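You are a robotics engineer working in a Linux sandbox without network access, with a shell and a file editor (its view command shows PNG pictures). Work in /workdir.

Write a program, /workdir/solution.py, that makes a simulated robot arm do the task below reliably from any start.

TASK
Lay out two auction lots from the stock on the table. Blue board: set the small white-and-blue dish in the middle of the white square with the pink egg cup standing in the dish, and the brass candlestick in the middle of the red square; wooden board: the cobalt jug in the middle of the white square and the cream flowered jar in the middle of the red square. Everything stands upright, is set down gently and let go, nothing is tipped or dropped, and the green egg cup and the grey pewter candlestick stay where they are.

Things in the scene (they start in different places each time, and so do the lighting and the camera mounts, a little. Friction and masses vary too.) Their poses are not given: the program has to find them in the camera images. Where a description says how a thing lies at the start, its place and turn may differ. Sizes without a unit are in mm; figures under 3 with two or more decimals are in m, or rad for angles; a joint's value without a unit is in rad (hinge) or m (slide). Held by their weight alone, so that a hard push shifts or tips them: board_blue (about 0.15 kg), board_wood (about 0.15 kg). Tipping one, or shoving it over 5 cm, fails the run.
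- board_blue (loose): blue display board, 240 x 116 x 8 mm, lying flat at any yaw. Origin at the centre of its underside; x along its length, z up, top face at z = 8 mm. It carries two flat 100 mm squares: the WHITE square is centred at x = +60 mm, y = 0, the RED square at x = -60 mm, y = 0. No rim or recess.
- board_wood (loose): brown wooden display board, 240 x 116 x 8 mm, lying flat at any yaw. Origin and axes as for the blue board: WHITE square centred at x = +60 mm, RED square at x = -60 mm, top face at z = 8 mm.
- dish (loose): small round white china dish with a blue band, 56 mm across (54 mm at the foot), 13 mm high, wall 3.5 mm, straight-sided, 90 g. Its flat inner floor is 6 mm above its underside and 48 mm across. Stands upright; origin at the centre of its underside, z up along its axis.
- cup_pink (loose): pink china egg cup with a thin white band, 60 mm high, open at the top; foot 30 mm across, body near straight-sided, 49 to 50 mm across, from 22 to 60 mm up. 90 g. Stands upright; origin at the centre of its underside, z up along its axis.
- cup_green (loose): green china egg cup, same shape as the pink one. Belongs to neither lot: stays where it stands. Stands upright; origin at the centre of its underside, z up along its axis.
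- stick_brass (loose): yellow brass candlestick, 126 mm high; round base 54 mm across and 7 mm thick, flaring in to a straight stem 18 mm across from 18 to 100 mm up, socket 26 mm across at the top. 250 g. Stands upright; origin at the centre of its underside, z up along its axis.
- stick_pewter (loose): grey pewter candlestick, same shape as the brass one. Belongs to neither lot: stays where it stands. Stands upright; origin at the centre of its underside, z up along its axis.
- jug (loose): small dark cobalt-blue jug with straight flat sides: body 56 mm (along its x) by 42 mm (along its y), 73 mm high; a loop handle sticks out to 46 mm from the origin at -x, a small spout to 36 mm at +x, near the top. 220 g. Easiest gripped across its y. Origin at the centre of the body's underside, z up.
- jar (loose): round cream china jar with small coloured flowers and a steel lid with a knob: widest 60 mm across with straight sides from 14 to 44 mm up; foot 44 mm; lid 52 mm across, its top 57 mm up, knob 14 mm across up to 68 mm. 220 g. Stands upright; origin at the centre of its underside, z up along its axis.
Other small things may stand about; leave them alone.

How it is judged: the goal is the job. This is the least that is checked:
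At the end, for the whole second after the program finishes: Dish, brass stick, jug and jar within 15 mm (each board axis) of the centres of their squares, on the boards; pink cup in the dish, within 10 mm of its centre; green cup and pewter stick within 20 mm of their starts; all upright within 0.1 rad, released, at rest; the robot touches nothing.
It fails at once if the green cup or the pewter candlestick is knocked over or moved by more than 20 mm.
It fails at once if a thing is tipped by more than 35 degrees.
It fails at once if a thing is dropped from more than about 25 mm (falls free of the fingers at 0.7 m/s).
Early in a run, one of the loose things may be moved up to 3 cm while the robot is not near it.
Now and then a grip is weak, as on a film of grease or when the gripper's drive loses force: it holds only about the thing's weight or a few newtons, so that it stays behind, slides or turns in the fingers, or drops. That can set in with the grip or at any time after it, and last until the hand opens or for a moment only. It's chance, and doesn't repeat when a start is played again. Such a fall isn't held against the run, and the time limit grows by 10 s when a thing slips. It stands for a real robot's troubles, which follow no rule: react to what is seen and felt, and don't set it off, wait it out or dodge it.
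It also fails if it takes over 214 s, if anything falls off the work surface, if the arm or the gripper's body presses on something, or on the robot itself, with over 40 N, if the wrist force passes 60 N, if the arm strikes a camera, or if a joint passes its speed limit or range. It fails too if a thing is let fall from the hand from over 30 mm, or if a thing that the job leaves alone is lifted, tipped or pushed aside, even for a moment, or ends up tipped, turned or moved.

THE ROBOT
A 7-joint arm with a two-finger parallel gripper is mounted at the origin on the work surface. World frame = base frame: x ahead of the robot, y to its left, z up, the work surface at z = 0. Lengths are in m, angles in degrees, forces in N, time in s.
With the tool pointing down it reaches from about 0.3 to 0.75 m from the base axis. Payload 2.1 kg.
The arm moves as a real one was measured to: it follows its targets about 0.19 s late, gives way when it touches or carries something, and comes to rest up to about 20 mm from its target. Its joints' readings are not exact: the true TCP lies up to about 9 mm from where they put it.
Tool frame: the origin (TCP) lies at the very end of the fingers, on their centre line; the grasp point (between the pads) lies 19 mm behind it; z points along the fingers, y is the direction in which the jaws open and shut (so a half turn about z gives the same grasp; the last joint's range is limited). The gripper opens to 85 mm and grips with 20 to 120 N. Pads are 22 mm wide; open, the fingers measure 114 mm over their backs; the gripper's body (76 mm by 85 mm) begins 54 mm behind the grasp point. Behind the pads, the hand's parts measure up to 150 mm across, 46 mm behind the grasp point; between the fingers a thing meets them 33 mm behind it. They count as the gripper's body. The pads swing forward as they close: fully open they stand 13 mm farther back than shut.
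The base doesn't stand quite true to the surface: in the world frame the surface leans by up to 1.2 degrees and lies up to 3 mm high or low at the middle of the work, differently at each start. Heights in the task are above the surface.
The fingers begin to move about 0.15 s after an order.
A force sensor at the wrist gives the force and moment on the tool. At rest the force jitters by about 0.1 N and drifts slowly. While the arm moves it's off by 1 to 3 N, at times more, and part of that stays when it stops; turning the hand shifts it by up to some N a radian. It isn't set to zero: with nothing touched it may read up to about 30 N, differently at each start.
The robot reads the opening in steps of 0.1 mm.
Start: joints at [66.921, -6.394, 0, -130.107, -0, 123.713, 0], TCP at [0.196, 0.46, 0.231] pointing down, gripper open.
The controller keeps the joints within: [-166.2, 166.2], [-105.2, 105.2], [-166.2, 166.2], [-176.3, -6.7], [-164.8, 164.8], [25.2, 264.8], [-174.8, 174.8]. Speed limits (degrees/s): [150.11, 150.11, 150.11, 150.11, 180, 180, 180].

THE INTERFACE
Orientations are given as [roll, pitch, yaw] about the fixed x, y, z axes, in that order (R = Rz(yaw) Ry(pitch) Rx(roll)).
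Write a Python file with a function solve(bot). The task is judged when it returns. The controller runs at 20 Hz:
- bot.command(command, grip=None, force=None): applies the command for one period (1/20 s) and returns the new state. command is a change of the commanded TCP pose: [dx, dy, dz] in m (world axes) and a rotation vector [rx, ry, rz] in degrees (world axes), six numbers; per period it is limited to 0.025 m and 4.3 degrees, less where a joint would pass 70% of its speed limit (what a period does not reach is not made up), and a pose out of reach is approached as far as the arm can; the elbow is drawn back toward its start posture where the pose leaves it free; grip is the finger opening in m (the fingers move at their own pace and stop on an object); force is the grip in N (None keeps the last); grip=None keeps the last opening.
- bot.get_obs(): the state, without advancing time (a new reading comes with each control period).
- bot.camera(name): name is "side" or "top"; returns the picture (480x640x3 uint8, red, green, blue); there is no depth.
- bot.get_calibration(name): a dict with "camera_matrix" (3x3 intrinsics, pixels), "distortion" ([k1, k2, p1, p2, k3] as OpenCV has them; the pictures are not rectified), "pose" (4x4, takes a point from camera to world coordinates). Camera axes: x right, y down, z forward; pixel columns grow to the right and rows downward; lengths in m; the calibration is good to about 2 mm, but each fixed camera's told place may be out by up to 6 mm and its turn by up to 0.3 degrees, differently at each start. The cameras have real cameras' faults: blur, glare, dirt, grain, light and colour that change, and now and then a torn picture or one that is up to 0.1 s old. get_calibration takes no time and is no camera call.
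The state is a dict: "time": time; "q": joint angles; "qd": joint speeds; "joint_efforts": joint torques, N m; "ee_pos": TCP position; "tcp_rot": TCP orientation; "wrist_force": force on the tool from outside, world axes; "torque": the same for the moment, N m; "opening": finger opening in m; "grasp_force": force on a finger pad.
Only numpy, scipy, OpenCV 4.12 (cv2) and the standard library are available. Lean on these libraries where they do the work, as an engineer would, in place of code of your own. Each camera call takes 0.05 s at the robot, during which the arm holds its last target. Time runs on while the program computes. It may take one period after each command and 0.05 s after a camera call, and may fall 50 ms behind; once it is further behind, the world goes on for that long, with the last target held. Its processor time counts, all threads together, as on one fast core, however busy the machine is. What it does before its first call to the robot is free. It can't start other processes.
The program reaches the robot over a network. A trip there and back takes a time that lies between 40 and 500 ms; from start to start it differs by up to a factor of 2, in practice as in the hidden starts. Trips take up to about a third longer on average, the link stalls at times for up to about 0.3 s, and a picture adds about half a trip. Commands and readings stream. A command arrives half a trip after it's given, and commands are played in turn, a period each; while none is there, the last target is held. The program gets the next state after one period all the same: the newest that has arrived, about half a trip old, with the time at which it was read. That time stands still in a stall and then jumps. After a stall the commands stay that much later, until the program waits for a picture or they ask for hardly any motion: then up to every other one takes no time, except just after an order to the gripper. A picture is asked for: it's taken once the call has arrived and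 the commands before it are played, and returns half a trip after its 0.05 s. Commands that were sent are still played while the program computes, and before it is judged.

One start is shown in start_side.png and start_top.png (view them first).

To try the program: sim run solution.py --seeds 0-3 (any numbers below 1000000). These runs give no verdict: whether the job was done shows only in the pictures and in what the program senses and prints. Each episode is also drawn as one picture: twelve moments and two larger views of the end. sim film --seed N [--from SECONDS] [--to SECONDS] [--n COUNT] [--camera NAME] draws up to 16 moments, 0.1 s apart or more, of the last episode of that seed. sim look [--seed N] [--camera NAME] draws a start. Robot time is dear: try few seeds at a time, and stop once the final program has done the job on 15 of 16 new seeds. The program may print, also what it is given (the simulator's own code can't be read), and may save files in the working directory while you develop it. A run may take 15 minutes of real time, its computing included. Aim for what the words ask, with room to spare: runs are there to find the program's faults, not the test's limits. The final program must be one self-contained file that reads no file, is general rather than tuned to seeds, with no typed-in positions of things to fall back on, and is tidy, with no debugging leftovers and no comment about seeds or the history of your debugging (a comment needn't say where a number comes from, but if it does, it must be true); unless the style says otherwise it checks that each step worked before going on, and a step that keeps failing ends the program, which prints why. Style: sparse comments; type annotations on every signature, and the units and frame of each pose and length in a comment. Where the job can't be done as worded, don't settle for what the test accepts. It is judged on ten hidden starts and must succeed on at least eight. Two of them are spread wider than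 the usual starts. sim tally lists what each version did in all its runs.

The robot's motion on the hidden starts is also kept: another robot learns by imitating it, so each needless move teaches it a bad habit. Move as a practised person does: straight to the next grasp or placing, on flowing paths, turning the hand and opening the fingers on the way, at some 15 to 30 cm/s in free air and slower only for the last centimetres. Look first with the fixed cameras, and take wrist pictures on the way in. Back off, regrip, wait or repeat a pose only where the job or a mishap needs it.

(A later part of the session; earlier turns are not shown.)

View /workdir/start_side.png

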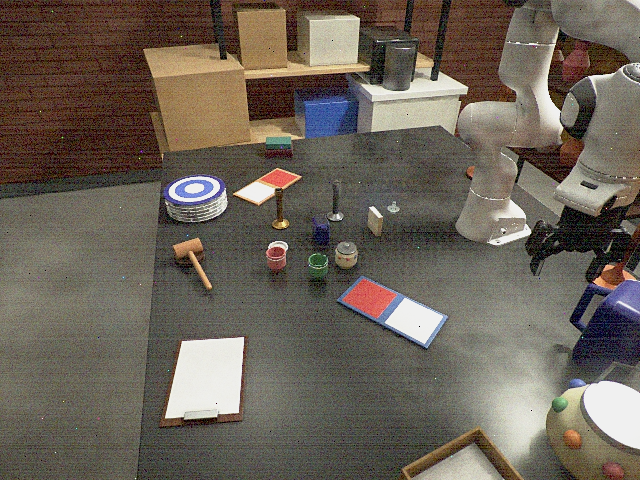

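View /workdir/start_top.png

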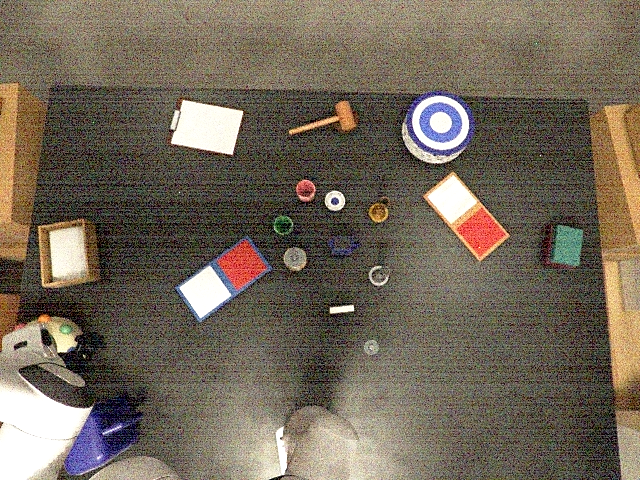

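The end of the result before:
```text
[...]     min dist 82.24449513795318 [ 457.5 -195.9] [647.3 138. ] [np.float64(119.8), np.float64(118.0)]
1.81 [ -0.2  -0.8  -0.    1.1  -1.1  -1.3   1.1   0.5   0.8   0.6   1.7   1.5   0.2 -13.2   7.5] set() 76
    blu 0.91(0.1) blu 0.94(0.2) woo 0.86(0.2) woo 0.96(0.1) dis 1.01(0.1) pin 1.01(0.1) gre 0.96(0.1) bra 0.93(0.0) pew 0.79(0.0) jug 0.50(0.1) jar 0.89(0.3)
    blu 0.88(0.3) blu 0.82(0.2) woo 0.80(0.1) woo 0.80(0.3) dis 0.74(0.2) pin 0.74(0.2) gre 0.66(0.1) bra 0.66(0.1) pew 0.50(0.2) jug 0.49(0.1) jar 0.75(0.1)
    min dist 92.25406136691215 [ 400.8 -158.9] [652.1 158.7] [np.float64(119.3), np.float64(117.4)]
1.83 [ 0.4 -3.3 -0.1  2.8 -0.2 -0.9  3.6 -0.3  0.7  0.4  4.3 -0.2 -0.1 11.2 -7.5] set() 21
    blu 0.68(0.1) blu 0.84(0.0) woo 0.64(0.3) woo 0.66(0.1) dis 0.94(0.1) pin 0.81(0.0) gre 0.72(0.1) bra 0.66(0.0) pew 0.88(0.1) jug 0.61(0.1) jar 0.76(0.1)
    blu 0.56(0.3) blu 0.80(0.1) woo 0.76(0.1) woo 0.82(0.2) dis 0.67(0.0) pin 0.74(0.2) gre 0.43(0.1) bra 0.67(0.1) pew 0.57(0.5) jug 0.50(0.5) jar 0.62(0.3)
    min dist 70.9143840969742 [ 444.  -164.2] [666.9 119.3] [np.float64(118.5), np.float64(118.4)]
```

View /workdir/pics/a0.png

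View /workdir/pics/a1.png

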